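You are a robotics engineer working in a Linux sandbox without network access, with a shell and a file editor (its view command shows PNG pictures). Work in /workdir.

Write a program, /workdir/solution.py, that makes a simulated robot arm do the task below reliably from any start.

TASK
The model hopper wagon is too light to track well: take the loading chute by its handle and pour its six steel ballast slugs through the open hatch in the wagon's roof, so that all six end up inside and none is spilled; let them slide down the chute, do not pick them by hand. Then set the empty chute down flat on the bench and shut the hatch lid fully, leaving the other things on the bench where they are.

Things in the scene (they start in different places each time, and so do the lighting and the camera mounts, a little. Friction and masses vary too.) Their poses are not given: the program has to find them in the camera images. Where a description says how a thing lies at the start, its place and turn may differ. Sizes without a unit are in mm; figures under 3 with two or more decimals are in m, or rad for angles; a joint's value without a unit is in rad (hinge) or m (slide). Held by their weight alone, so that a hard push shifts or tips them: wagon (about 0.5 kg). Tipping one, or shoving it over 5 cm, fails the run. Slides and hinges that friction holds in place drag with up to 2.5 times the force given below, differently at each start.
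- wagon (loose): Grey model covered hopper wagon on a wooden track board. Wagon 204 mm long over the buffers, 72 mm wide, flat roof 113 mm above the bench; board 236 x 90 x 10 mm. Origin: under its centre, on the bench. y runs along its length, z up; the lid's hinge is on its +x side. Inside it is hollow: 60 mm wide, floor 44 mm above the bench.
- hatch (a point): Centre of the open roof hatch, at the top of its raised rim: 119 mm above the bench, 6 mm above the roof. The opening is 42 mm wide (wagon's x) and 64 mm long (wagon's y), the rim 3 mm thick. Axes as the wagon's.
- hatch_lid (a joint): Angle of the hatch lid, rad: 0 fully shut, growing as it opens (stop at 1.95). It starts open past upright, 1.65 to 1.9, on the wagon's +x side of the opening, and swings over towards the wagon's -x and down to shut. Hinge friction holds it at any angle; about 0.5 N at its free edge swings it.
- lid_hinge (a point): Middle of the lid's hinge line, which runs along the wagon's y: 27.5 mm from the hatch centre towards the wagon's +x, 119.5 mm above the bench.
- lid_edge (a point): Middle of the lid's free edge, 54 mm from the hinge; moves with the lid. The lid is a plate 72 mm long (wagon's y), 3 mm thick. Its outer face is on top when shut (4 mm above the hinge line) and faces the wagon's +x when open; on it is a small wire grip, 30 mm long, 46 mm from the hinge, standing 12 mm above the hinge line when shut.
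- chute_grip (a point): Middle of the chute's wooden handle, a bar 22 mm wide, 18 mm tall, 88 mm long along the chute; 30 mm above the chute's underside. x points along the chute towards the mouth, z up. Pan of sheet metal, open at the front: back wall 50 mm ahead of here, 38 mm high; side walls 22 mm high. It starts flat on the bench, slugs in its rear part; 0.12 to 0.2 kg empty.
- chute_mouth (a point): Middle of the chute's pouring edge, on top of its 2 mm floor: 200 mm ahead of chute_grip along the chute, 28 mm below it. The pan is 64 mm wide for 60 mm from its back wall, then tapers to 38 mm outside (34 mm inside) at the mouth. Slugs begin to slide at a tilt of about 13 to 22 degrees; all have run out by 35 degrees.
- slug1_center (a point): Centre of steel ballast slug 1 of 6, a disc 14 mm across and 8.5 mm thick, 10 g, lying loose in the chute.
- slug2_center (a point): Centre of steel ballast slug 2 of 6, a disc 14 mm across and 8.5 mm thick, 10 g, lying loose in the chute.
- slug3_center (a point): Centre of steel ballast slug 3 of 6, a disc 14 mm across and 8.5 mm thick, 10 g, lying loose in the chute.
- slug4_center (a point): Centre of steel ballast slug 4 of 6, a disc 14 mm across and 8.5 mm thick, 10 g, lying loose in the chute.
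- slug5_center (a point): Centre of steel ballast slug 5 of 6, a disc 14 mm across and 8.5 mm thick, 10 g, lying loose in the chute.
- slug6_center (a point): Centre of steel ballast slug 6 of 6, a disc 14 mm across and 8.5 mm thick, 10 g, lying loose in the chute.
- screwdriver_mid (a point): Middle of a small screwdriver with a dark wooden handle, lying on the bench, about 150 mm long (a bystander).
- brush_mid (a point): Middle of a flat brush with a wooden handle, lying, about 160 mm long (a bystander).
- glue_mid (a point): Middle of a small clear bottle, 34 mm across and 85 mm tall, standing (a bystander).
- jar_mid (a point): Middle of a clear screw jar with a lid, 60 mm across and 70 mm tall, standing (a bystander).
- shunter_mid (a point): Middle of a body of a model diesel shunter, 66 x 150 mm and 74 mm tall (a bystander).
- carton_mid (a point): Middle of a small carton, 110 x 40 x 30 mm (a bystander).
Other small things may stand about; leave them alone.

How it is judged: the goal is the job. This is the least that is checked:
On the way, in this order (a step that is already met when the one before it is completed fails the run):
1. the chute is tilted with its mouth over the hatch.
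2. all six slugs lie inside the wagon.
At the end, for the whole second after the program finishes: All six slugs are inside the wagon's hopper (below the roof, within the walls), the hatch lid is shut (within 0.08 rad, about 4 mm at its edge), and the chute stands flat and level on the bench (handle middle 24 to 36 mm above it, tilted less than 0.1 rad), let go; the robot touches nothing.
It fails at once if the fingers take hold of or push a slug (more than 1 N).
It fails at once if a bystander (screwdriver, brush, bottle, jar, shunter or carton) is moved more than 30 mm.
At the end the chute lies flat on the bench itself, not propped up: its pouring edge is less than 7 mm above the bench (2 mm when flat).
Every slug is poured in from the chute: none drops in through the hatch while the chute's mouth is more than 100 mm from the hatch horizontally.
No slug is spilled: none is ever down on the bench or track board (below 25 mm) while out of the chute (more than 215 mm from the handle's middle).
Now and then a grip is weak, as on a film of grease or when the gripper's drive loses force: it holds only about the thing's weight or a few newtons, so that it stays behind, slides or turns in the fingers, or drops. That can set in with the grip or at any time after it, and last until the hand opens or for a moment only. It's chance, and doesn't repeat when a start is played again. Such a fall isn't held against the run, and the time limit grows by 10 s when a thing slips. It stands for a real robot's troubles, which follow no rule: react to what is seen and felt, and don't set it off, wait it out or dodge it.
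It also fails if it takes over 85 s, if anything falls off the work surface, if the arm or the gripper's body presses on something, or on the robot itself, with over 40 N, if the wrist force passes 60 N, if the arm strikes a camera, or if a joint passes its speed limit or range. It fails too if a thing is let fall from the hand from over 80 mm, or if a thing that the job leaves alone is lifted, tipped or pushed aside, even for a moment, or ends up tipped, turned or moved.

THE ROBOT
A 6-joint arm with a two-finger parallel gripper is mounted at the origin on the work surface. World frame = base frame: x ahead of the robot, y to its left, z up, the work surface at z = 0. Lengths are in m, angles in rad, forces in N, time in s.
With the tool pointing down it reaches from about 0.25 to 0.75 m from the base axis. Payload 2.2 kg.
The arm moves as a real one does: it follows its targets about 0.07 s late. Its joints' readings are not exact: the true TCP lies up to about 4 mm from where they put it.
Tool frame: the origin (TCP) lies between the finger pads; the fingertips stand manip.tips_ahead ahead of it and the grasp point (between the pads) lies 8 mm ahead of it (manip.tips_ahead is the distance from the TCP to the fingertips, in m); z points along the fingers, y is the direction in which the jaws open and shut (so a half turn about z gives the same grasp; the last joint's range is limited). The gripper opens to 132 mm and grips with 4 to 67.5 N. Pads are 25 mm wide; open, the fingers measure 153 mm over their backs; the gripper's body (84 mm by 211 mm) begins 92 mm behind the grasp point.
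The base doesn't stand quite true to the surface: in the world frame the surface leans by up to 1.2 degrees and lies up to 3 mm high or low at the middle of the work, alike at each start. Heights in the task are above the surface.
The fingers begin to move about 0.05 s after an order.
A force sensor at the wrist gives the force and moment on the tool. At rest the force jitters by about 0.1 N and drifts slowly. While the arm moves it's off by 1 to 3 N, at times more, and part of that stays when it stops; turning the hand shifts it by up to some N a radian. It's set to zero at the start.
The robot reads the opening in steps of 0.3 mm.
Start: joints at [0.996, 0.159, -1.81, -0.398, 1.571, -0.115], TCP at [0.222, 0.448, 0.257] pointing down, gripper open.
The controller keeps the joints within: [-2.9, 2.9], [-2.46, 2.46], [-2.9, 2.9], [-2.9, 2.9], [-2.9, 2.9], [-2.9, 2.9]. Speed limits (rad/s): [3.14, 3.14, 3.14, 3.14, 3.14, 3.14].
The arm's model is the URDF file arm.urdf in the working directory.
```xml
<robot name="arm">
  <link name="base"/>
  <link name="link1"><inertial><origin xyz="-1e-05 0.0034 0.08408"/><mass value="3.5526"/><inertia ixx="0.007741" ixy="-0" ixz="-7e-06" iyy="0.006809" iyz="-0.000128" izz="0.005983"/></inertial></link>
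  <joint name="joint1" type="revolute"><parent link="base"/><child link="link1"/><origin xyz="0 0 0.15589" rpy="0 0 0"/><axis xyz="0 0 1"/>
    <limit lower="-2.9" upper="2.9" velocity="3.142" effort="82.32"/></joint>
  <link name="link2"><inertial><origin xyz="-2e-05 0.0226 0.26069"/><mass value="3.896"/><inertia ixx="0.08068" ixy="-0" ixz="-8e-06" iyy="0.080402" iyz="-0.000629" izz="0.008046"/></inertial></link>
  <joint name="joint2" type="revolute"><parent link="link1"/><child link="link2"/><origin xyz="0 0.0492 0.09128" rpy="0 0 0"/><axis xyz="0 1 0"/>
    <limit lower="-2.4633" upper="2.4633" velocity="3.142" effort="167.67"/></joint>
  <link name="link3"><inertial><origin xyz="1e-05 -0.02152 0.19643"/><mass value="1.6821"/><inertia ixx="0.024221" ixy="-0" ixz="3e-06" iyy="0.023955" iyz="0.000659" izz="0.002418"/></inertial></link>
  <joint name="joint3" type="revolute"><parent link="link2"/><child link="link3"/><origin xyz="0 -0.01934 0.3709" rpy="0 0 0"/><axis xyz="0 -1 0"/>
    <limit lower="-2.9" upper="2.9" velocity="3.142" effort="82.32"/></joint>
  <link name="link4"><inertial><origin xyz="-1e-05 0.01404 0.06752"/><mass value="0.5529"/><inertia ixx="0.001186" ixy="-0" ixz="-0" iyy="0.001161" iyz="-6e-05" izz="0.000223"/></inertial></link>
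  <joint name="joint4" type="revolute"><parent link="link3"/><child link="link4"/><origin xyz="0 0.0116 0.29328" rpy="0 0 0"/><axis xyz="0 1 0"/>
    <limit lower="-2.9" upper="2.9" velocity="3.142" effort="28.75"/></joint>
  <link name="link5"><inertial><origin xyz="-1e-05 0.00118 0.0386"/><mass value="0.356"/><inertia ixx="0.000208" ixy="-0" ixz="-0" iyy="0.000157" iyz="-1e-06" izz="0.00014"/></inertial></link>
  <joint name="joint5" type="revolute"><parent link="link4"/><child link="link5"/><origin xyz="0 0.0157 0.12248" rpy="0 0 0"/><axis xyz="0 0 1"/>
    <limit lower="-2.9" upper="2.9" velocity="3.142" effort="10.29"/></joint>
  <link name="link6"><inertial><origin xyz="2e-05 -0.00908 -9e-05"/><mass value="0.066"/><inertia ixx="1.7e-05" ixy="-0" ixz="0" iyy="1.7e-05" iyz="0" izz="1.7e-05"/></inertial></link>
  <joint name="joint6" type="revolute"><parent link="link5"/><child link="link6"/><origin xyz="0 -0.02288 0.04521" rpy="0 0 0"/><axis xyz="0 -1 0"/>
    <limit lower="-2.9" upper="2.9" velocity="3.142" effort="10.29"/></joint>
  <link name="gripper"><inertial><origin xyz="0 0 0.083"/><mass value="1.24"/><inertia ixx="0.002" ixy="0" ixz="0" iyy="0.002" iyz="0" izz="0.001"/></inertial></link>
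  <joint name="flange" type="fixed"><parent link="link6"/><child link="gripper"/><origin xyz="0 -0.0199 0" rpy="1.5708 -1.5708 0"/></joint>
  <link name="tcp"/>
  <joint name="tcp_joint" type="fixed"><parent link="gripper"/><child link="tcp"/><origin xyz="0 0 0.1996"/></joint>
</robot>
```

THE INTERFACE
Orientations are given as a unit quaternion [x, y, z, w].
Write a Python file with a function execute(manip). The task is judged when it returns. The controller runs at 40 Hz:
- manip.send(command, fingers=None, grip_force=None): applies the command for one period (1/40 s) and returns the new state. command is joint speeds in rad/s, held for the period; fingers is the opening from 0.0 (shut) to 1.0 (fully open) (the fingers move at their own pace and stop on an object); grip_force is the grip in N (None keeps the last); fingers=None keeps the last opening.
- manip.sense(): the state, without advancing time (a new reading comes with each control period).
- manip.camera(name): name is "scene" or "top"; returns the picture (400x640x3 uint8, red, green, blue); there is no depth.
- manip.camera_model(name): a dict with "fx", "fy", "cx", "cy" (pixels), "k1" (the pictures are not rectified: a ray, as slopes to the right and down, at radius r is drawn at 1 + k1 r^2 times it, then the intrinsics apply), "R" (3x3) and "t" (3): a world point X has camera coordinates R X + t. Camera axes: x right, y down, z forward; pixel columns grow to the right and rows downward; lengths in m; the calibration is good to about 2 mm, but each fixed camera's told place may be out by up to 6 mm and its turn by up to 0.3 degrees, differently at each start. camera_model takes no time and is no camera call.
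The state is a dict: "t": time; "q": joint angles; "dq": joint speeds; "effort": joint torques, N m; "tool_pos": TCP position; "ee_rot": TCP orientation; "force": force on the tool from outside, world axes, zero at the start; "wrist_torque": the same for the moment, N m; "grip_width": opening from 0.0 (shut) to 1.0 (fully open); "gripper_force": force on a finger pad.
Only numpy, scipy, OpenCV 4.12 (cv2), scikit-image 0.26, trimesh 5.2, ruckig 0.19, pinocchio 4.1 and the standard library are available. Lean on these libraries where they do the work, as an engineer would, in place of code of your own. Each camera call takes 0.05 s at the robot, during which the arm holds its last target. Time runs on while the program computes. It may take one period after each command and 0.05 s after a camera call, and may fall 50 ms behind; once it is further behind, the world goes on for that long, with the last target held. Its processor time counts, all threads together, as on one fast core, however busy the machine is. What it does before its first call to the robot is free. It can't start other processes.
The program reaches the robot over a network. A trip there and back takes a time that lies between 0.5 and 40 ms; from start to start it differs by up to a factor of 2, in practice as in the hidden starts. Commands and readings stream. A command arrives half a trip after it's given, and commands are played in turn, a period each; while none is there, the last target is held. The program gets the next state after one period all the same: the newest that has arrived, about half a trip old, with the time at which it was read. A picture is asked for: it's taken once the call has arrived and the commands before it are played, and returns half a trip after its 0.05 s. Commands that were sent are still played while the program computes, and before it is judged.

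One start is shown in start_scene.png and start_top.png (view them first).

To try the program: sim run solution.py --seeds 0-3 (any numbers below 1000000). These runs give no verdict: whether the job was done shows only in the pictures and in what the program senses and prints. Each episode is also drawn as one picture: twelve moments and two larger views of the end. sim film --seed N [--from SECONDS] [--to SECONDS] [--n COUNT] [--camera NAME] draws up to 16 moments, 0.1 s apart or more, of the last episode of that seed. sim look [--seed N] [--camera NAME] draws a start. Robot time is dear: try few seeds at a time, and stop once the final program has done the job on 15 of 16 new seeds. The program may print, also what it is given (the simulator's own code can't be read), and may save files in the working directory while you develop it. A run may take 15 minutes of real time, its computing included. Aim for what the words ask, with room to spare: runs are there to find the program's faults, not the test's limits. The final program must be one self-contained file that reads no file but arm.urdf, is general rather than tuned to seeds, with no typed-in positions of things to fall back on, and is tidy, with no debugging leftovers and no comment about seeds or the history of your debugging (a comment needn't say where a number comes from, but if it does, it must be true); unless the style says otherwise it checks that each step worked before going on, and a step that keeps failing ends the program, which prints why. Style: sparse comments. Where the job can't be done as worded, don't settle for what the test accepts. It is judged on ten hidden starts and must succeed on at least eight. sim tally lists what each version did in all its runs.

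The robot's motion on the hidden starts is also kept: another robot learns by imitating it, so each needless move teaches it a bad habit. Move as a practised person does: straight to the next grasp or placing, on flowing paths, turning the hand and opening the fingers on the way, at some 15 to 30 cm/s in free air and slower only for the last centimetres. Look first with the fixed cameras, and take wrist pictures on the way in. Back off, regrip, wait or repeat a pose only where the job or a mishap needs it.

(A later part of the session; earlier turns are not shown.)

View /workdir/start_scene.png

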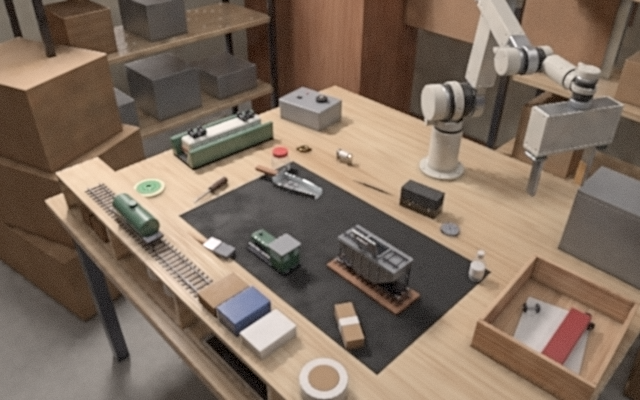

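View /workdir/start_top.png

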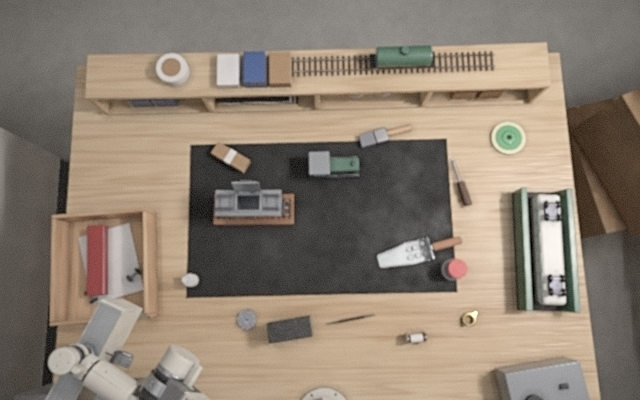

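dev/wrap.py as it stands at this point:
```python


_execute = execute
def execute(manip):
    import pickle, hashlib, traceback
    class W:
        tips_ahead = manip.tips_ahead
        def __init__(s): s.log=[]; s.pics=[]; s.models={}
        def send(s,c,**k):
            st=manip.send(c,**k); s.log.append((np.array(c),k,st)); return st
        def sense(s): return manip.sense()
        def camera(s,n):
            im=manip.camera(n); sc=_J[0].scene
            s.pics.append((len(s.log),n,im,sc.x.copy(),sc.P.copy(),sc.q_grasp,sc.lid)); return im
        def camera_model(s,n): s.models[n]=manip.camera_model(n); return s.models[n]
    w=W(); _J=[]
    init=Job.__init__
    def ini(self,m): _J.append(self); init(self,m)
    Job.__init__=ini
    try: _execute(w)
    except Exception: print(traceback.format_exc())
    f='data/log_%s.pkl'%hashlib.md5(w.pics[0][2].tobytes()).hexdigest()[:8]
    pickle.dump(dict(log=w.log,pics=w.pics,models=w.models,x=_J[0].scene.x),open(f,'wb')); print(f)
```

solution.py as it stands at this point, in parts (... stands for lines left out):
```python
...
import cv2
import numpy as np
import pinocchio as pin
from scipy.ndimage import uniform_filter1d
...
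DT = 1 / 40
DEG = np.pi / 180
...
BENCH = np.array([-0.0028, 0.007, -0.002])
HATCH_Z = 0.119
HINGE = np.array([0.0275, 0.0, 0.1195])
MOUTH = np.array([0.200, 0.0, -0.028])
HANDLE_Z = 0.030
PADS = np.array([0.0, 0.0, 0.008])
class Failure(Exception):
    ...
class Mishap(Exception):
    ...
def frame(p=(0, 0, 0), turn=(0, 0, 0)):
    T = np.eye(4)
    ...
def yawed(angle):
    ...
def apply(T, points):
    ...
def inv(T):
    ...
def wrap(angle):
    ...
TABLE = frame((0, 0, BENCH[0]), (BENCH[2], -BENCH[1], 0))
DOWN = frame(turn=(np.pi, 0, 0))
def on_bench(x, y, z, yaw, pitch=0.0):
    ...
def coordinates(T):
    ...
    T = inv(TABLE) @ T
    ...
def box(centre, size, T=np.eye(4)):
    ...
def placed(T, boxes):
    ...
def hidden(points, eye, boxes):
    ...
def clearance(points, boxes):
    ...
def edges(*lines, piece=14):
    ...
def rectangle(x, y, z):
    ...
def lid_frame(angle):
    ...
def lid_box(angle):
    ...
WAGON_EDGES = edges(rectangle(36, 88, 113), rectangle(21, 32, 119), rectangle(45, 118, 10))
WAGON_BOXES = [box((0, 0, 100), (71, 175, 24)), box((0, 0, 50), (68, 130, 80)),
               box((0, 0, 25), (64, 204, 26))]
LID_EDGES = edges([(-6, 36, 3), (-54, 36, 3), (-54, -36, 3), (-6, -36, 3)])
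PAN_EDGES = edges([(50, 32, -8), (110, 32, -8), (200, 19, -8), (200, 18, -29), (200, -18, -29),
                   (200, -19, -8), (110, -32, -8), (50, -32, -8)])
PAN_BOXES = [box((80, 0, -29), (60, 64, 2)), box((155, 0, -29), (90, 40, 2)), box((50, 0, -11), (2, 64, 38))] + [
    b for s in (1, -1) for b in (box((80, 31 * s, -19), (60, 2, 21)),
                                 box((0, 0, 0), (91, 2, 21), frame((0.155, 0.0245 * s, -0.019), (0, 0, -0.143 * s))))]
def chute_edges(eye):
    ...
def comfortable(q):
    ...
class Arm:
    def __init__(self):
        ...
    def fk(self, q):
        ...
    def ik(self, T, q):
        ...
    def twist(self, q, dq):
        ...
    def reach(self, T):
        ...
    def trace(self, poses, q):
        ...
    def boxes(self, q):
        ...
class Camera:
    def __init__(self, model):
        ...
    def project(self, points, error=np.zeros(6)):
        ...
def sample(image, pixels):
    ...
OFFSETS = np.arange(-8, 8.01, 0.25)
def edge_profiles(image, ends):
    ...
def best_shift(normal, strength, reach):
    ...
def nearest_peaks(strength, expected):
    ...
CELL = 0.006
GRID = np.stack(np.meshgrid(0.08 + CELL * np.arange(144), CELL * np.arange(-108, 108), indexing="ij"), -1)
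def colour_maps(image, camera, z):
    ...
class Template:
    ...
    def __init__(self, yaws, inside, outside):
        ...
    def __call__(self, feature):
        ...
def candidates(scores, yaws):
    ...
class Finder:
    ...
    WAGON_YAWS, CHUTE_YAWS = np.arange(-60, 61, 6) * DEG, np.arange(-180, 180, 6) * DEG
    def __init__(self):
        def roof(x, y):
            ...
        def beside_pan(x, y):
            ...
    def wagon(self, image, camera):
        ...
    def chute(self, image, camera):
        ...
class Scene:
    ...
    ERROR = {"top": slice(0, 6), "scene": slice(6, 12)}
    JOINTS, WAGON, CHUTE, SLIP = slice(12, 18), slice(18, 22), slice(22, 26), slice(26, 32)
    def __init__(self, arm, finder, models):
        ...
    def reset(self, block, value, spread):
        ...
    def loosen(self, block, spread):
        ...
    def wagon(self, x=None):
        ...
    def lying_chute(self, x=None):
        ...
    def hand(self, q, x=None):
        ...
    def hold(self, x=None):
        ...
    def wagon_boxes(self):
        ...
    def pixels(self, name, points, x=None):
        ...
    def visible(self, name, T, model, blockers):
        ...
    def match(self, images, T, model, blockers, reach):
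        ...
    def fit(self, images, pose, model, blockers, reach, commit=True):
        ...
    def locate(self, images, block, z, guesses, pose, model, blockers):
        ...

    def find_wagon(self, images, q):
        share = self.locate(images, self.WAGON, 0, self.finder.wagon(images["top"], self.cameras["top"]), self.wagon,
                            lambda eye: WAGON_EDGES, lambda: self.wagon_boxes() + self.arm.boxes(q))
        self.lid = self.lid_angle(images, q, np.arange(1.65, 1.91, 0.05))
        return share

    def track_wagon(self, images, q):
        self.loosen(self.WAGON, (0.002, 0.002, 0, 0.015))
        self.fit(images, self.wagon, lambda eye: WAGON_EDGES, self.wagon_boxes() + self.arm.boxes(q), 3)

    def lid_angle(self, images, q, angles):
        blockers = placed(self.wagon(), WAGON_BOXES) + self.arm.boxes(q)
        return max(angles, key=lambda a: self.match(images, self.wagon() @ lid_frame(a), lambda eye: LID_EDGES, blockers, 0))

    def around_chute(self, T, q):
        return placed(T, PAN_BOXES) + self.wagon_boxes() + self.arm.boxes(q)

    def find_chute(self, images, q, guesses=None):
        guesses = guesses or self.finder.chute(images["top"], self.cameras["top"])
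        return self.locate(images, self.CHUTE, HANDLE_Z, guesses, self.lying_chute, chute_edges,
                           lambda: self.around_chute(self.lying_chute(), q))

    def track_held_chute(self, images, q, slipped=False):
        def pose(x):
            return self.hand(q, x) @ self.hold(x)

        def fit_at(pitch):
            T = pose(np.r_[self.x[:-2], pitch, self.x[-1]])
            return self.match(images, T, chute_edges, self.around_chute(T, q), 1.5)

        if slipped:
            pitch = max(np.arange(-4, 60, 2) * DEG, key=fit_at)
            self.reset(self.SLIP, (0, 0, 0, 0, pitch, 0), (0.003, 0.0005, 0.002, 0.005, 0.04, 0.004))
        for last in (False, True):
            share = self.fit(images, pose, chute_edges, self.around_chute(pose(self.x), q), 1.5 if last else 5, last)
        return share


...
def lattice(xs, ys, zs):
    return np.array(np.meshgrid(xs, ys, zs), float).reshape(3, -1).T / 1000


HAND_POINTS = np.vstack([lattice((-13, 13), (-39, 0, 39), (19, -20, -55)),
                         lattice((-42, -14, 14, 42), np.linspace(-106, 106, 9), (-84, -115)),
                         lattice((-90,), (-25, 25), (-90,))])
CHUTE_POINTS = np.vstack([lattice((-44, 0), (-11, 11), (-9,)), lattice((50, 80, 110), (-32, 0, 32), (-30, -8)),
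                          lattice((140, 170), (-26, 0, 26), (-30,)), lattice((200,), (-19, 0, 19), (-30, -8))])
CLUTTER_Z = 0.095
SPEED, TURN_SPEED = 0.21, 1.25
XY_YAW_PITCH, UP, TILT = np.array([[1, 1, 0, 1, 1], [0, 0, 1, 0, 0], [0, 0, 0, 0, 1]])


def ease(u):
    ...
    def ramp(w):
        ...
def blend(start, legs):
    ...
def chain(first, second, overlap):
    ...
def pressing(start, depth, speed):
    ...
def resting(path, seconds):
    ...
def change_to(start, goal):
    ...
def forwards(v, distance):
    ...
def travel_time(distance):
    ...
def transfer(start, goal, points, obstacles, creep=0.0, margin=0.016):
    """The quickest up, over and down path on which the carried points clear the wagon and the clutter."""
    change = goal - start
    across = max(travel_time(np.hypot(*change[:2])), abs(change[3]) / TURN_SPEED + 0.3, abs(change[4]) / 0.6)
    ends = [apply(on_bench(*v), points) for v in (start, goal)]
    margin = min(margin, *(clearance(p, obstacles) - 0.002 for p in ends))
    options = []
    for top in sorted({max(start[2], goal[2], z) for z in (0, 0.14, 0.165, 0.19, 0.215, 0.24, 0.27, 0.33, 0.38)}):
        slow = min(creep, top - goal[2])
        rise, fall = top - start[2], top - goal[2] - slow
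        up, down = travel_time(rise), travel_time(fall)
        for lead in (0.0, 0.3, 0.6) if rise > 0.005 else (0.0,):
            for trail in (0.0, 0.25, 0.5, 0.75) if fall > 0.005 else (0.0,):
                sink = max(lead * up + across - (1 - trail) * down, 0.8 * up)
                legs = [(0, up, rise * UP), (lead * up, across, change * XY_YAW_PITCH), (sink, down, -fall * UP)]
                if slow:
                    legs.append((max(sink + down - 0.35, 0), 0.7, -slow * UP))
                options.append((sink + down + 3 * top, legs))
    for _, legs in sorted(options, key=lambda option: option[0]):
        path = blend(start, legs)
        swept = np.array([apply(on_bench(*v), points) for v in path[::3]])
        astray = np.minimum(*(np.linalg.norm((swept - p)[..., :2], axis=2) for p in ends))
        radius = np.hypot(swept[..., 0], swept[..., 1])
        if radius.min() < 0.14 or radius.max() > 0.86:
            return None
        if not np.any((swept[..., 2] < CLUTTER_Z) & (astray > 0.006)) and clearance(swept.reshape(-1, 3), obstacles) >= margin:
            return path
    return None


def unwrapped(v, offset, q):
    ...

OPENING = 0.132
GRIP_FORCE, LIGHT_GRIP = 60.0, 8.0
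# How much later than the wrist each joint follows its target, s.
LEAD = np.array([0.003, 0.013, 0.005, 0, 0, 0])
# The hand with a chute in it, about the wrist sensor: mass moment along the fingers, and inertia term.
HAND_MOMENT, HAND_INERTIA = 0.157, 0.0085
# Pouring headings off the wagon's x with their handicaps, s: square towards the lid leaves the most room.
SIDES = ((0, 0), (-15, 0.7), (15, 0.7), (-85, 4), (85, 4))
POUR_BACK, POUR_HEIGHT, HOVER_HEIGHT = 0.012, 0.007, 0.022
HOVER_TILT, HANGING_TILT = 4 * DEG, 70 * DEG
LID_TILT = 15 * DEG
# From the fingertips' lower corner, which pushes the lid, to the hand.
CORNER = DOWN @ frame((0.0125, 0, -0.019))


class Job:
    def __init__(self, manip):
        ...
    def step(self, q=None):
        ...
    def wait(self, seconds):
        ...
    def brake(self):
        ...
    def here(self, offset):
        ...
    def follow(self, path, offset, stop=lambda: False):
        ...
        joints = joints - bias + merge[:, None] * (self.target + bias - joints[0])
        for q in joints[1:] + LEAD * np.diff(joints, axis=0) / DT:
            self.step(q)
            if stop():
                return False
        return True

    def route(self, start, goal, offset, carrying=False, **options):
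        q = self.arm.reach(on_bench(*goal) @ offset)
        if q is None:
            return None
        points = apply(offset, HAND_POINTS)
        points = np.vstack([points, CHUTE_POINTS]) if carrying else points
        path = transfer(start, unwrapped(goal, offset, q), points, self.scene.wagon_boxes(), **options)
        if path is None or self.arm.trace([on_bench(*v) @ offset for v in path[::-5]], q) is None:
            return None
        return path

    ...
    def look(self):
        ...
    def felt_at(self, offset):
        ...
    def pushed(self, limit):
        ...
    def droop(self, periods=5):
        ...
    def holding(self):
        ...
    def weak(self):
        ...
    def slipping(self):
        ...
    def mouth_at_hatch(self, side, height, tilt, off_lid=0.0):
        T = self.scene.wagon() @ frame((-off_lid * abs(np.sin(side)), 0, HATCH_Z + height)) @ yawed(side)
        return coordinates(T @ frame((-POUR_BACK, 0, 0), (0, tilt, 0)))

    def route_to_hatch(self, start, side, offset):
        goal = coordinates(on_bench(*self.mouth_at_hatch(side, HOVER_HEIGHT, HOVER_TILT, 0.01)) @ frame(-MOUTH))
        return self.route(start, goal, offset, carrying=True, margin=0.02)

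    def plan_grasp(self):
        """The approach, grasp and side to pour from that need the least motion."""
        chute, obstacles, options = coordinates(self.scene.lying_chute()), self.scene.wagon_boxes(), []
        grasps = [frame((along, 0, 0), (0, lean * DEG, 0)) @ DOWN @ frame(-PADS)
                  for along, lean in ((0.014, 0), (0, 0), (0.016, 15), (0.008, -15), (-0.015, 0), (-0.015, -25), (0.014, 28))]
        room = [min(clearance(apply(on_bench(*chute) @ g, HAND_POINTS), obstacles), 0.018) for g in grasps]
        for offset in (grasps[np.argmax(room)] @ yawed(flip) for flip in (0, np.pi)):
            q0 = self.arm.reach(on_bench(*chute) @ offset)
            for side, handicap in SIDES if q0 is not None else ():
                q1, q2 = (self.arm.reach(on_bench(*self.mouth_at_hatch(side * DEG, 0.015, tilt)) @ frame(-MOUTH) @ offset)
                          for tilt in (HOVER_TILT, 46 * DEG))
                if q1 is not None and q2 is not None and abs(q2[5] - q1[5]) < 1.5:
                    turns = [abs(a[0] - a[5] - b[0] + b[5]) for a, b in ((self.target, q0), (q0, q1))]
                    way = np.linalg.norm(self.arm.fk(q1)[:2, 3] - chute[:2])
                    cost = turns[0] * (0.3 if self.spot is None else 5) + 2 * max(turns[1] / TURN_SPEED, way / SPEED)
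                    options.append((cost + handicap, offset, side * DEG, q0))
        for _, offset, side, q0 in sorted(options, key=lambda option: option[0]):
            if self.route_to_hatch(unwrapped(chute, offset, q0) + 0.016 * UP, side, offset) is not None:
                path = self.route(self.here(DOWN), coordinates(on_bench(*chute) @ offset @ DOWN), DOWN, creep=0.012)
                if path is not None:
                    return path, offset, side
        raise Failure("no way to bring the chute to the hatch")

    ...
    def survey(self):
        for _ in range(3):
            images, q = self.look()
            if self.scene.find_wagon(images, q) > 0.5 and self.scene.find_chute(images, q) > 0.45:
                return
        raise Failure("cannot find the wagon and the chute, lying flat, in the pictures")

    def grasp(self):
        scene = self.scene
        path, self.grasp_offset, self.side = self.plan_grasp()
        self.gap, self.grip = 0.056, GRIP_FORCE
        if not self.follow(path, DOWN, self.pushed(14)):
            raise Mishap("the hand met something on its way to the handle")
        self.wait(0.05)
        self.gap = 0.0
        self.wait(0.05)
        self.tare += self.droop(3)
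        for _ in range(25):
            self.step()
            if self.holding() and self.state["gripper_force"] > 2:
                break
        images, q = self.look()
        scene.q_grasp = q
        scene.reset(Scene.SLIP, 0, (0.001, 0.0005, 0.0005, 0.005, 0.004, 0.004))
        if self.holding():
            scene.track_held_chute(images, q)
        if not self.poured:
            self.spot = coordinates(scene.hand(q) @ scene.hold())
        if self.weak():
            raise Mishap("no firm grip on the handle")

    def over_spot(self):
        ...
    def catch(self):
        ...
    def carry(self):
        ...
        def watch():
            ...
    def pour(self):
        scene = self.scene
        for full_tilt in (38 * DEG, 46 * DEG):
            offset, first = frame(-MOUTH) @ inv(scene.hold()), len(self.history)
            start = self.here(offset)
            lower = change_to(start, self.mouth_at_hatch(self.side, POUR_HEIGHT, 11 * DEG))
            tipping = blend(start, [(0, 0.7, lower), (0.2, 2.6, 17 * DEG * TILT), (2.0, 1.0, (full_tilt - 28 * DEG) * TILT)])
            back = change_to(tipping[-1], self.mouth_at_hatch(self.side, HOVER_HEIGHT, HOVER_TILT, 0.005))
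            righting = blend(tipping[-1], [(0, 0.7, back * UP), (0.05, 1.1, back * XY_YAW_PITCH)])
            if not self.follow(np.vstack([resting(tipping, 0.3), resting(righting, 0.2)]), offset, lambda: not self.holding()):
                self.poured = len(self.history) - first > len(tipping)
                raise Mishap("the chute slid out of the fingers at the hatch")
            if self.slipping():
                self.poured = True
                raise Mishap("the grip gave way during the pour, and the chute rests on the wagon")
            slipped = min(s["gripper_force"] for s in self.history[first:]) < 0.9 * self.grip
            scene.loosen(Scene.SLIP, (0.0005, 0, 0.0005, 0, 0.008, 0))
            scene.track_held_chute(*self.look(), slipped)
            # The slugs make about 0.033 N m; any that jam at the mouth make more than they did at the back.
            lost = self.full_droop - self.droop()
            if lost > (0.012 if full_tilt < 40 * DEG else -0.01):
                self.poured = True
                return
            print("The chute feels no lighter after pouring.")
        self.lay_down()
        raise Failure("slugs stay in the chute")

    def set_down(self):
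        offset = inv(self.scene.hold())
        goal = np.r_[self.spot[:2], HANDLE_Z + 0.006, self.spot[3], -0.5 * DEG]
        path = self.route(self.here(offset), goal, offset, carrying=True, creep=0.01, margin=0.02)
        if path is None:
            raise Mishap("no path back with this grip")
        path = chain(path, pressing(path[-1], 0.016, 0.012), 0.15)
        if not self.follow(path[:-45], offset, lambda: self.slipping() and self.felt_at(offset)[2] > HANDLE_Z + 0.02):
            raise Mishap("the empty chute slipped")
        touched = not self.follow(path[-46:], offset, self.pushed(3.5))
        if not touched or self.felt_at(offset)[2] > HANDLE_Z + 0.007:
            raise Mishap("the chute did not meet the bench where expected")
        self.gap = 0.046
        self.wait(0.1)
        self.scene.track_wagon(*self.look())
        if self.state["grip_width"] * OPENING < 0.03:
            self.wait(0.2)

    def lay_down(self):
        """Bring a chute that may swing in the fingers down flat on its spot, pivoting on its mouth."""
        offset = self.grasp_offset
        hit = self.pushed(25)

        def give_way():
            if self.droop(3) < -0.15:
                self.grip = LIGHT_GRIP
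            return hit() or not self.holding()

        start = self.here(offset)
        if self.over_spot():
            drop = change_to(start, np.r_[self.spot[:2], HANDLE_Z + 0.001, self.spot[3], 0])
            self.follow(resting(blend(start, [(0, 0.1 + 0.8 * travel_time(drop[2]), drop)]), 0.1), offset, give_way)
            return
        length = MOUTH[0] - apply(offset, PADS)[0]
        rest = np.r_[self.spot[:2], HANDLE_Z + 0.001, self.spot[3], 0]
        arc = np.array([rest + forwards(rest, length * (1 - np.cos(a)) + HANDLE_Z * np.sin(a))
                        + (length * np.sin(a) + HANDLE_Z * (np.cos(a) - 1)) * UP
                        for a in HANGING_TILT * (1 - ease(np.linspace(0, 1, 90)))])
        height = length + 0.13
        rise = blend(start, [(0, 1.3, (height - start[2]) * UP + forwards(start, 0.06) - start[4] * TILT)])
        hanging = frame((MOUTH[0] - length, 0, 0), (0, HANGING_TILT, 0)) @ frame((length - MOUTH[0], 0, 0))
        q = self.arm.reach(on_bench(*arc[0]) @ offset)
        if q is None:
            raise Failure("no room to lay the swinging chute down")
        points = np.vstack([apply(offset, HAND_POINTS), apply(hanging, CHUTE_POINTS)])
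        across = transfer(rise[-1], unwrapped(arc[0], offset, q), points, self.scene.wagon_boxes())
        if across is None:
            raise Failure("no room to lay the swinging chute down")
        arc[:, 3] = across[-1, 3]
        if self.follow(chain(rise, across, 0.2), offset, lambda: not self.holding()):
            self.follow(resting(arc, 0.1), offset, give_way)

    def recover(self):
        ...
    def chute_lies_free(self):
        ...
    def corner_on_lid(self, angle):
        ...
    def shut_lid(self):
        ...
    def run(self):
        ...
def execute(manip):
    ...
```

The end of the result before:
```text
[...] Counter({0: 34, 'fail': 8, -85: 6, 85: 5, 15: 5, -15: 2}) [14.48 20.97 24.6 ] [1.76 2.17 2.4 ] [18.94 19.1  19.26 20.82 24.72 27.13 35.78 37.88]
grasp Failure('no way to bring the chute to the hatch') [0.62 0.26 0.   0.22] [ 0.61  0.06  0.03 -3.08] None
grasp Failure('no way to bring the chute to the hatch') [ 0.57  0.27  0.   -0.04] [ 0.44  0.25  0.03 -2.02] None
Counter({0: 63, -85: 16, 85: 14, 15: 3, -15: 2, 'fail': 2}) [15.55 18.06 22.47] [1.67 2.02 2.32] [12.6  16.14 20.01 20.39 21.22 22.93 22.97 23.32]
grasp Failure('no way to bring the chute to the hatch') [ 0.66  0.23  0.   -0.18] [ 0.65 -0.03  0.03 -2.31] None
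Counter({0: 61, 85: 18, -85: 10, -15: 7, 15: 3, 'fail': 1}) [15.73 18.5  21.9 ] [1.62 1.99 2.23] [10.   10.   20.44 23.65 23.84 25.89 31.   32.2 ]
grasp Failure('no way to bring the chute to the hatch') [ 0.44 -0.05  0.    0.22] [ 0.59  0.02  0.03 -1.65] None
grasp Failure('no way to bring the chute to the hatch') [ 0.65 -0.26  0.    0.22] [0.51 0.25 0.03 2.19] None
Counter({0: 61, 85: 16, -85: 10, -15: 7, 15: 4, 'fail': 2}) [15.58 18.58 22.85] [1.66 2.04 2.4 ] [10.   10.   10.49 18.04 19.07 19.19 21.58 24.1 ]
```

```bash
cd /workdir; cat > /tmp/t.py <<'E'
import sys; sys.argv=['',0,0]; exec(open('dev/plan.py').read().split("rng=")[0])
for w,c in [([0.62,0.26,0,0.22],[0.61,0.06,0.03,-3.08]),([0.57,0.27,0,-0.04],[0.44,0.25,0.03,-2.02]),([0.66,0.23,0,-0.18],[0.65,-0.03,0.03,-2.31]),([0.44,-0.05,0,0.22],[0.59,0.02,0.03,-1.65]),([0.65,-0.26,0,0.22],[0.51,0.25,0.03,2.19])]:
    j=S.Job(M()); j.scene.x[18:22]=w; j.scene.x[22:26]=c; print(w,c); c=np.r_[c,0]
    for flip in (0,np.pi):
        off=S.frame((.014,0,0))@S.DOWN@S.frame(-S.PADS)@S.yawed(flip); q0=j.arm.reach(S.on_bench(*c)@off); print(' flip',flip,q0, 'room',S.clearance(S.apply(S.on_bench(*c)@off,S.HAND_POINTS),j.scene.wagon_boxes()))
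        if q0 is None: continue
        print('  approach',j.route(j.here(S.DOWN),S.coordinates(S.on_bench(*c)@off@S.DOWN),S.DOWN,creep=.012) is not None)
        for side,_ in S.SIDES:
            q1,q2=(j.arm.reach(S.on_bench(*j.mouth_at_hatch(side*S.DEG,.015,t))@S.frame(-S.MOUTH)@off) for t in (.07,.8))
            print('  ',side,q1,q2,j.route_to_hatch(S.unwrapped(c,off,q0)+.016*S.UP,side*S.DEG,off) is not None)
E
python /tmp/t.py
```

```text
[0.62, 0.26, 0, 0.22] [0.61, 0.06, 0.03, -3.08]
 flip 0 None room 0.010103516570780081
 flip 3.141592653589793 [ 0.    0.75 -1.76 -0.95  1.57 -0.06] room 0.010103516570780081
  approach True
   0 None None False
   -15 [ 0.44  0.29 -1.9  -0.56  1.6  -2.66] None True
   15 None None False
   -85 [ 0.57  0.78 -1.11 -0.34  1.63 -1.31] [ 0.23  0.61 -1.22 -0.18  2.36 -1.68] True
   85 [ 0.04  0.61 -1.41 -0.46  1.5   1.48] [ 0.4   0.67 -1.01  0.15  0.8   1.95] True
[0.57, 0.27, 0, -0.04] [0.44, 0.25, 0.03, -2.02]
 flip 0 [ 0.39  0.61 -2.15 -1.19  1.57  2.41] room 0.009999999999999992
  approach True
   0 [ 0.5   0.2  -2.02 -0.59  1.6   0.54] [ 0.32  0.83 -0.46  1.04  1.82  0.26] True
   -15 [ 0.57  0.28 -1.91 -0.59  1.62  0.87] [ 0.3   0.75 -0.65  0.87  1.99  0.45] True
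   15 [ 0.41  0.14 -2.08 -0.6   1.58  0.18] None True
   -85 [ 0.6   0.8  -1.07 -0.34  1.62  2.12] [ 0.26  0.52 -1.56 -0.73  2.34  1.88] True
   85 [ 0.07  0.38 -1.78 -0.59  1.5  -1.38] [ 0.43  0.63 -0.96  0.48  0.91 -0.83] True
 flip 3.141592653589793 [ 0.39  0.61 -2.15 -1.19  1.57 -0.73] room 0.009999999999999992
  approach True
   0 [ 0.5   0.2  -2.02 -0.59  1.6  -2.6 ] None True
   -15 [ 0.57  0.28 -1.91 -0.59  1.62 -2.27] [ 0.3   0.75 -0.65  0.87  1.99 -2.69] True
   15 None None False
   -85 [ 0.6   0.8  -1.07 -0.34  1.62 -1.02] [ 0.26  0.52 -1.56 -0.73  2.34 -1.27] True
   85 [ 0.07  0.38 -1.78 -0.59  1.5   1.77] [ 0.43  0.63 -0.96  0.48  0.91  2.31] True
[0.66, 0.23, 0, -0.18] [0.65, -0.03, 0.03, -2.31]
 flip 0 [-0.15  0.83 -1.58 -0.84  1.57  2.16] room 0.09071651229600242
  approach True
   0 [ 0.39  0.37 -1.78 -0.52  1.6   0.57] None True
   -15 [ 0.46  0.45 -1.66 -0.5   1.62  0.9 ] None True
   15 [ 0.31  0.31 -1.86 -0.54  1.58  0.23] None True
   -85 [ 0.47  1.07 -0.53 -0.07  1.62  2.14] [ 0.17  0.7  -1.26 -0.67  2.33  1.94] False
   85 [ 0.    0.52 -1.55 -0.49  1.5  -1.3 ] None True
 flip 3.141592653589793 [-0.15  0.83 -1.58 -0.84  1.57 -0.98] room 0.09071651229600242
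  approach True
   0 [ 0.39  0.37 -1.78 -0.52  1.6  -2.57] None True
   -15 [ 0.46  0.45 -1.66 -0.5   1.62 -2.24] None True
   15 None None False
   -85 [ 0.47  1.07 -0.53 -0.07  1.62 -1.  ] [ 0.17  0.7  -1.26 -0.67  2.33 -1.2 ] False
   85 [ 0.    0.52 -1.55 -0.49  1.5   1.84] None True
[0.44, -0.05, 0, 0.22] [0.59, 0.02, 0.03, -1.65]
 flip 0 [-0.09  0.74 -1.8  -0.97  1.57  1.56] room 0.005049491197459123
  approach False
   0 [-0.53 -0.4  -2.54 -0.53  1.52 -0.75] [-0.19  0.21 -1.48  0.64  1.28 -0.29] True
   -15 [-0.38 -0.46 -2.55 -0.46  1.55 -0.34] [-0.22  0.23 -1.44  0.69  1.44 -0.12] False
   15 [-0.63 -0.27 -2.49 -0.62  1.51 -1.11] [-0.16  0.18 -1.55  0.53  1.12 -0.48] True
   -85 [ 0.16  0.02 -2.26 -0.71  1.64  1.43] [-0.35  0.09 -1.71  0.33  2.18  0.74] True
   85 [-0.57  0.31 -1.94 -0.73  1.52 -2.27] [-0.11  0.12 -2.18 -0.98  0.8  -1.92] True
 flip 3.141592653589793 [-0.09  0.74 -1.8  -0.97  1.57 -1.58] room 0.005049491197459123
  approach False
   0 [-0.53 -0.4  -2.54 -0.53  1.52  2.39] None True
   -15 [-0.38 -0.46 -2.55 -0.46  1.55  2.8 ] None False
   15 [-0.63 -0.27 -2.49 -0.62  1.51  2.03] [-0.16  0.18 -1.55  0.53  1.12  2.66] True
   -85 [ 0.16  0.02 -2.26 -0.71  1.64 -1.72] [-0.35  0.09 -1.71  0.33  2.18 -2.41] True
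   85 [-0.57  0.31 -1.94 -0.73  1.52  0.87] [-0.11  0.12 -2.18 -0.98  0.8   1.22] True
[0.65, -0.26, 0, 0.22] [0.51, 0.25, 0.03, 2.19]
 flip 0 [ 0.38  0.71 -1.89 -1.03  1.57 -1.81] room 0.35801550653519715
  approach True
   0 [-0.66  0.39 -1.75 -0.53  1.52 -0.88] None True
   -15 [-0.6   0.33 -1.84 -0.54  1.54 -0.56] None True
   15 [-0.71  0.48 -1.61 -0.5   1.51 -1.19] None True
   -85 [-0.25  0.49 -1.59 -0.48  1.63  1.02] None True
   85 None [-0.39  0.76 -1.27 -0.94  0.9  -2.26] False
 flip 3.141592653589793 [ 0.38  0.71 -1.89 -1.03  1.57  1.33] room 0.37754747902270613
  approach True
   0 [-0.66  0.39 -1.75 -0.53  1.52  2.26] None True
   -15 [-0.6   0.33 -1.84 -0.54  1.54  2.58] None True
   15 [-0.71  0.48 -1.61 -0.5   1.51  1.95] None True
   -85 [-0.25  0.49 -1.59 -0.48  1.63 -2.12] None True
   85 None [-0.39  0.76 -1.27 -0.94  0.9   0.88] False
```

```bash
cd /workdir; python - <<'E'
s=open('dev/p2.py').read()
a=s.index('        grasps = [frame((along'); b=s.index('        for _, offset, side, q0 in sorted')
s=s[:a]+'''        for along, lean, handicap in GRASPS:
            grasp = frame((along, 0, 0), (0, lean * DEG, 0)) @ DOWN @ frame(-PADS)
            room = clearance(apply(on_bench(*chute) @ grasp, HAND_POINTS), obstacles)
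            for offset in (grasp, grasp @ yawed(np.pi)) if room > 0.004 else ():
                options += self.pouring_options(chute, offset, handicap + 600 * max(0.016 - room, 0))
'''+s[b:]
s=s.replace('''    def plan_grasp(self):''','''    def pouring_options(self, chute, offset, handicap):
        q0 = self.arm.reach(on_bench(*chute) @ offset)
        for side, side_handicap in SIDES if q0 is not None else ():
            q1, q2 = (self.arm.reach(on_bench(*self.mouth_at_hatch(side * DEG, 0.015, tilt)) @ frame(-MOUTH) @ offset)
                      for tilt in (HOVER_TILT, FULL_TILTS[-1]))
            if q1 is not None and q2 is not None and abs(q2[5] - q1[5]) < 1.5:
                turns = [abs(a[0] - a[5] - b[0] + b[5]) for a, b in ((self.target, q0), (q0, q1))]
                way = np.linalg.norm(self.arm.fk(q1)[:2, 3] - chute[:2])
                cost = turns[0] * (0.3 if self.spot is None else 5) + 2 * max(turns[1] / TURN_SPEED, way / SPEED)
                yield cost + handicap + side_handicap, offset, side * DEG, q0

    def plan_grasp(self):''')
s=s.replace('''# Pouring headings''','''# Grasps: place along the handle, lean of the hand towards the mouth in degrees, handicap in s.
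GRASPS = ((0.014, 0, 0), (0.014, -15, 0.5), (0.014, 18, 1), (-0.005, 0, 1), (-0.005, -25, 2), (-0.022, 0, 2))
# Pouring headings''')
s=s.replace("HOVER_TILT, HANGING_TILT = 4 * DEG, 70 * DEG","HOVER_TILT, FULL_TILTS, HANGING_TILT = 4 * DEG, (38 * DEG, 44 * DEG), 70 * DEG")
s=s.replace("for full_tilt in (38 * DEG, 46 * DEG):","for full_tilt in FULL_TILTS:").replace("if full_tilt < 40 * DEG else","if full_tilt == FULL_TILTS[0] else")
s=s.replace('''        radius = np.hypot(swept[..., 0], swept[..., 1])
        if radius.min() < 0.14 or radius.max() > 0.86:
            return None''','''        radius = np.hypot(swept[..., 0], swept[..., 1])
        if radius.min() < 0.14 or np.any((radius > 0.86) & (swept[..., 2] < 0.25)):
            return None''')
s=s.replace("*(clearance(p, obstacles) - 0.002 for p in ends))","*(0.75 * clearance(p, obstacles) for p in ends))")
a=s.index('        arc = np.array([rest + forwards'); b=s.index('        arc[:, 3] = across[-1, 3]')
s=s[:a]+'''        hanging = frame((MOUTH[0] - length, 0, 0), (0, HANGING_TILT, 0)) @ frame((length - MOUTH[0], 0, 0))
        points = np.vstack([apply(offset, HAND_POINTS), apply(hanging, CHUTE_POINTS)])
        rise = blend(start, [(0, 1.3, (length + 0.125 - start[2]) * UP + forwards(start, 0.06) - start[4] * TILT)])
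        for swing in (1, 0.7, 0.4):
            arc = np.array([rest + forwards(rest, swing * (length * (1 - np.cos(a)) + HANDLE_Z * np.sin(a)))
                            + (length * np.sin(a) + HANDLE_Z * (np.cos(a) - 1)) * UP
                            for a in HANGING_TILT * (1 - ease(np.linspace(0, 1, 90)))])
            across = self.route(rise[-1], arc[0], offset, points)
            if across is not None:
                break
        else:
            raise Failure("no room to lay the swinging chute down")
'''+s[b:]
s=s.replace('''def route(self, start, goal, offset, carrying=False, **options):''','''def route(self, start, goal, offset, load=np.zeros((0, 3)), **options):''')
s=s.replace('''        points = apply(offset, HAND_POINTS)
        points = np.vstack([points, CHUTE_POINTS]) if carrying else points
''','''        points = np.vstack([apply(offset, HAND_POINTS), load])
''').replace("carrying=True","CHUTE_POINTS").replace("        points = np.vstack([apply(offset, HAND_POINTS), apply(hanging, CHUTE_POINTS)])\n","").replace("arc[0], offset, points)","arc[0], offset, apply(hanging, CHUTE_POINTS))")
open('dev/p2.py','w').write(s)
E
cat dev/p1.py dev/p2.py > solution.py
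export OMP_NUM_THREADS=1; time (for i in 1 2 3; do python dev/plan.py $i 150 & done; python dev/plan.py 4 100 lay; wait)
```

```text
Counter({0: 88, -15: 5, 15: 4, 85: 2, -85: 1}) [14.48 21.05 25.2 ] [1.76 2.13 2.4 ] [10.   10.   14.41 14.98 15.   15.85 16.83 17.3 ]
Counter({0: 126, -15: 15, 15: 6, 85: 2, -85: 1}) [15.73 18.78 23.57] [1.69 2.1  2.4 ] [10.   10.   10.   20.53 21.13 21.57 22.95 23.65]
shut_lid Failure('cannot reach behind the lid') [ 0.44 -0.05  0.    0.22] [ 0.59  0.02  0.03 -1.65] 0.2617993877991494
grasp Failure('no way to bring the chute to the hatch') [0.49 0.16 0.   0.23] [0.6  0.17 0.03 1.74] None
Counter({0: 127, 15: 8, -15: 7, 85: 4, 'fail': 2, -85: 2}) [15.68 18.96 22.85] [1.7  2.09 2.4 ] [ 9.82 10.   10.   10.   13.98 16.15 17.25 19.07]
Counter({0: 133, 15: 7, -15: 5, 85: 3, -85: 2}) [15.38 18.45 22.47] [1.71 2.03 2.4 ] [10.   10.   10.   10.   10.7  13.31 16.14 16.3 ]

real	0m38.500s
user	2m17.419s
sys	0m3.396s
```

```bash
cd /workdir; sed -i 's/for lead in (0.0, 0.3, 0.6) if/for lead in (0.0, 0.3, 0.6, 0.95) if/; s/for trail in (0.0, 0.25, 0.5, 0.75) if/for trail in (0.0, 0.25, 0.5, 0.75, 0.95) if/' dev/p2.py; cat dev/p1.py dev/p2.py > solution.py
cat > dev/wrap.py <<'E'


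_execute = execute
def execute(manip):
    import pickle, hashlib, traceback
    marks={}
    class W:
        def __init__(s): s.log=[]; s.pics=[]; s.models={}; s.over=False
        def send(s,c,**k):
            if INJ and INJ[0] in marks and not s.over:
                dt=s.log[-1][2]['t']-marks[INJ[0]]
                if dt>INJ[1]+INJ[2] or dt>INJ[1] and k['fingers']>0: s.over=True
                elif dt>INJ[1]: k['grip_force']=INJ[3]
            st=manip.send(c,**k); s.log.append((np.array(c),k,st)); return st
        def sense(s): return manip.sense()
        def camera(s,n):
            im=manip.camera(n); sc=_J[0].scene
            s.pics.append((len(s.log),n,im,sc.x.copy(),sc.P.copy(),sc.q_grasp,sc.lid)); return im
        def camera_model(s,n): s.models[n]=manip.camera_model(n); return s.models[n]
    w=W(); _J=[]
    init=Job.__init__
    def ini(self,m): _J.append(self); init(self,m)
    Job.__init__=ini
    def hook(cls,name,after):
        f=getattr(cls,name)
        def g(self,*a,**k):
            marks.setdefault(name,_J[0].state['t']); x=_J[0].scene.x.copy(); r=f(self,*a,**k); print(' ',name,'%.1f'%_J[0].state['t'],after(self,r,a,x)); return r
        setattr(cls,name,g)
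    def tr(s,r,a,x):
        m=lambda x:apply(inv(s.wagon(x))@s.hand(a[1],x)@s.hold(x),MOUTH)
        return 'share %.2f moved %s slip %s'%(r,((m(s.x)-m(x))*1000).round(1),(s.x[26:]*1000).round(0))
    hook(Scene,'track_held_chute',tr); hook(Scene,'find_chute',lambda s,r,a,x:(round(float(r),2),s.x[22:26].round(3).tolist()))
    hook(Scene,'track_wagon',lambda s,r,a,x:((s.x-x)[18:22]*1000).round(1))
    hook(Job,'grasp',lambda s,*a:'side %.0f offset %s tare %.3f'%(s.side/DEG,s.grasp_offset[0,[0,2,3]].round(3),s.tare))
    hook(Job,'carry',lambda s,*a:'%.3f'%s.full_droop); hook(Job,'pour',lambda s,*a:'lost %.3f'%(s.full_droop-s.droop()))
    hook(Job,'set_down',lambda s,*a:s.felt_at(s.grasp_offset)[2].round(4)); hook(Job,'lay_down',lambda *a:''); hook(Job,'catch',lambda *a:'')
    hook(Job,'shut_lid',lambda s,*a:'lid %.2f low %.4f'%(s.scene.lid,min(coordinates(s.scene.hand(h['q'])@inv(CORNER))[2] for h in s.history[-60:])))
    try: _execute(w)
    except Exception: print(traceback.format_exc())
    f='data/log_%s.pkl'%hashlib.md5(w.pics[0][2].tobytes()).hexdigest()[:8]
    pickle.dump(dict(log=w.log,pics=w.pics,models=w.models,x=_J[0].scene.x),open(f,'wb')); print(f)
E
cat > dev/run.sh <<'E'
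(cat solution.py; echo "INJ=${2:-None}"; cat dev/wrap.py) > dev/logged$1.py
sim run dev/logged$1.py --seeds $1 | awk '/^seed/{s=$2; sub(":","",s)} /data\/log_/{system("mv "$1" data/r"s".pkl"); next} /printed:/{next} {print}'; rm dev/logged$1.py
E
export OMP_NUM_THREADS=1; python dev/plan.py 3 150 & python dev/plan.py 5 150 & bash dev/run.sh 13-16; wait
```

```text
shut_lid Failure('cannot reach behind the lid') [ 0.44 -0.05  0.    0.22] [ 0.59  0.02  0.03 -1.65] 0.2617993877991494
grasp Failure('no way to bring the chute to the hatch') [0.49 0.16 0.   0.23] [0.6  0.17 0.03 1.74] None
Counter({0: 127, 15: 8, -15: 7, 85: 4, 'fail': 2, -85: 2}) [15.68 18.96 22.85] [1.7  2.09 2.4 ] [ 9.82 10.   10.   10.   13.98 16.15 17.25 19.07]
carry Mishap('no path to the hatch with this grip') [ 0.61 -0.07  0.    0.14] [0.6  0.27 0.03 0.71] 0.0
grasp Failure('no way to bring the chute to the hatch') [ 0.55 -0.2   0.    0.28] [ 0.68 -0.12  0.03  2.21] None
Counter({0: 124, 15: 10, -15: 8, 85: 6, 'fail': 2}) [15.63 18.89 22.47] [1.71 2.08 2.38] [ 9.82 10.49 15.54 16.06 17.81 20.65 23.7  24.75]
seed 13: ran (21.47 s, 0.33 s of it while the program computed)
  peaks (forces smoothed over 0.04 s; joint_speed as a share of its limit): {'wrist_N': 6.51, 'joint_speed': 0.59}
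      find_chute 0.1 (0.81, [0.642, 0.235, 0.031, -1.737])
      track_held_chute 4.1 share 0.77 moved [-0.   0.8 -0.3] slip [-0.  0. -0. -0.  0. -3.]
      grasp 4.1 side 0 offset [1.    0.    0.014] tare -0.026
      track_held_chute 7.2 share 0.80 moved [9.7 5.8 0.2] slip [ 0. -0. -0. -2. -3. -6.]
      carry 7.2 0.170
      track_held_chute 12.0 share 0.88 moved [-1.7  0.8 -5.1] slip [-0. -0. -1. -4. 20. -5.]
      pour 12.0 lost 0.043
      track_wagon 15.4 [-0.2  0.2  0.   0.4]
      set_down 15.4 0.0314
      shut_lid 20.2 lid 0.00 low 0.1225
    Slugs poured, chute set down, lid shut.
seed 14: ran (21.37 s, 0.32 s of it while the program computed)
  peaks (forces smoothed over 0.04 s; joint_speed as a share of its limit): {'wrist_N': 6.24, 'joint_speed': 0.5}
      find_chute 0.1 (0.78, [0.674, 0.019, 0.031, 1.956])
      track_held_chute 4.3 share 0.89 moved [0.4 0.6 0. ] slip [ 0. -0. -0.  2. -1.  2.]
      grasp 4.3 side 0 offset [1.    0.    0.014] tare -0.003
      track_held_chute 7.3 share 0.77 moved [-3.9  7.7  0.3] slip [ 1.  0.  0.  2. -2.  5.]
      carry 7.3 0.125
      track_held_chute 12.1 share 0.81 moved [-0.1 -0.1 -1.4] slip [1. 0. 0. 0. 6. 6.]
      pour 12.1 lost 0.025
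      track_wagon 15.3 [ 0.1 -0.1  0.1 -1. ]
      set_down 15.3 0.0305
      shut_lid 20.0 lid 0.05 low 0.1208
    Slugs poured, chute set down, lid shut.
seed 15: ran (25.77 s, 0.23 s of it while the program computed)
  peaks (forces smoothed over 0.04 s; joint_speed as a share of its limit): {'wrist_N': 8.59, 'joint_speed': 0.46}
      find_chute 0.1 (0.79, [0.444, -0.382, 0.03, 0.9])
      track_held_chute 5.1 share 0.87 moved [-0.9  0.4  0. ] slip [-0.  0.  0. -0. -0. -1.]
      grasp 5.1 side 0 offset [1.    0.    0.014] tare -0.001
      track_held_chute 9.4 share 0.80 moved [-2.3  0.5 -0.7] slip [-0. -0.  0.  0.  4. -1.]
      carry 9.4 0.128
      track_held_chute 14.2 share 0.80 moved [-1.8  0.1 -4.8] slip [-1. -0. -0.  0. 28. -0.]
      pour 14.2 lost 0.028
      track_wagon 18.8 [-0.   0.  -0.1  1.4]
      set_down 18.8 0.0297
      shut_lid 24.5 lid 0.00 low 0.1212
    Slugs poured, chute set down, lid shut.
seed 16: ran (22.34 s, 0.47 s of it while the program computed)
  peaks (forces smoothed over 0.04 s; joint_speed as a share of its limit): {'wrist_N': 5.75, 'joint_speed': 0.65}
      find_chute 0.1 (0.86, [0.663, 0.145, 0.03, -2.015])
      track_held_chute 4.3 share 0.69 moved [-1.4  1.1  0.3] slip [-0. -0.  0.  0.  0.  1.]
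      grasp 4.3 side 0 offset [0.966 0.259 0.012] tare -0.102
      track_held_chute 7.6 share 0.76 moved [0.4 1.3 1.4] slip [-0.  0.  0.  1. -4.  3.]
      carry 7.6 0.279
      track_held_chute 12.4 share 0.81 moved [-0.8 -0.3 -3.5] slip [-0. -0. -0.  0. 12.  4.]
      pour 12.4 lost 0.072
      track_wagon 15.9 [-0.1  0.1 -0.  -0. ]
      set_down 15.9 0.0301
      shut_lid 20.9 lid 0.05 low 0.1215
    Slugs poured, chute set down, lid shut.
seed 13 drawn, picture: /workdir/pics/film_40_13.png
seed 14 drawn, picture: /workdir/pics/film_40_14.png
seed 15 drawn, picture: /workdir/pics/film_40_15.png
seed 16 drawn, picture: /workdir/pics/film_40_16.png
4 run
```

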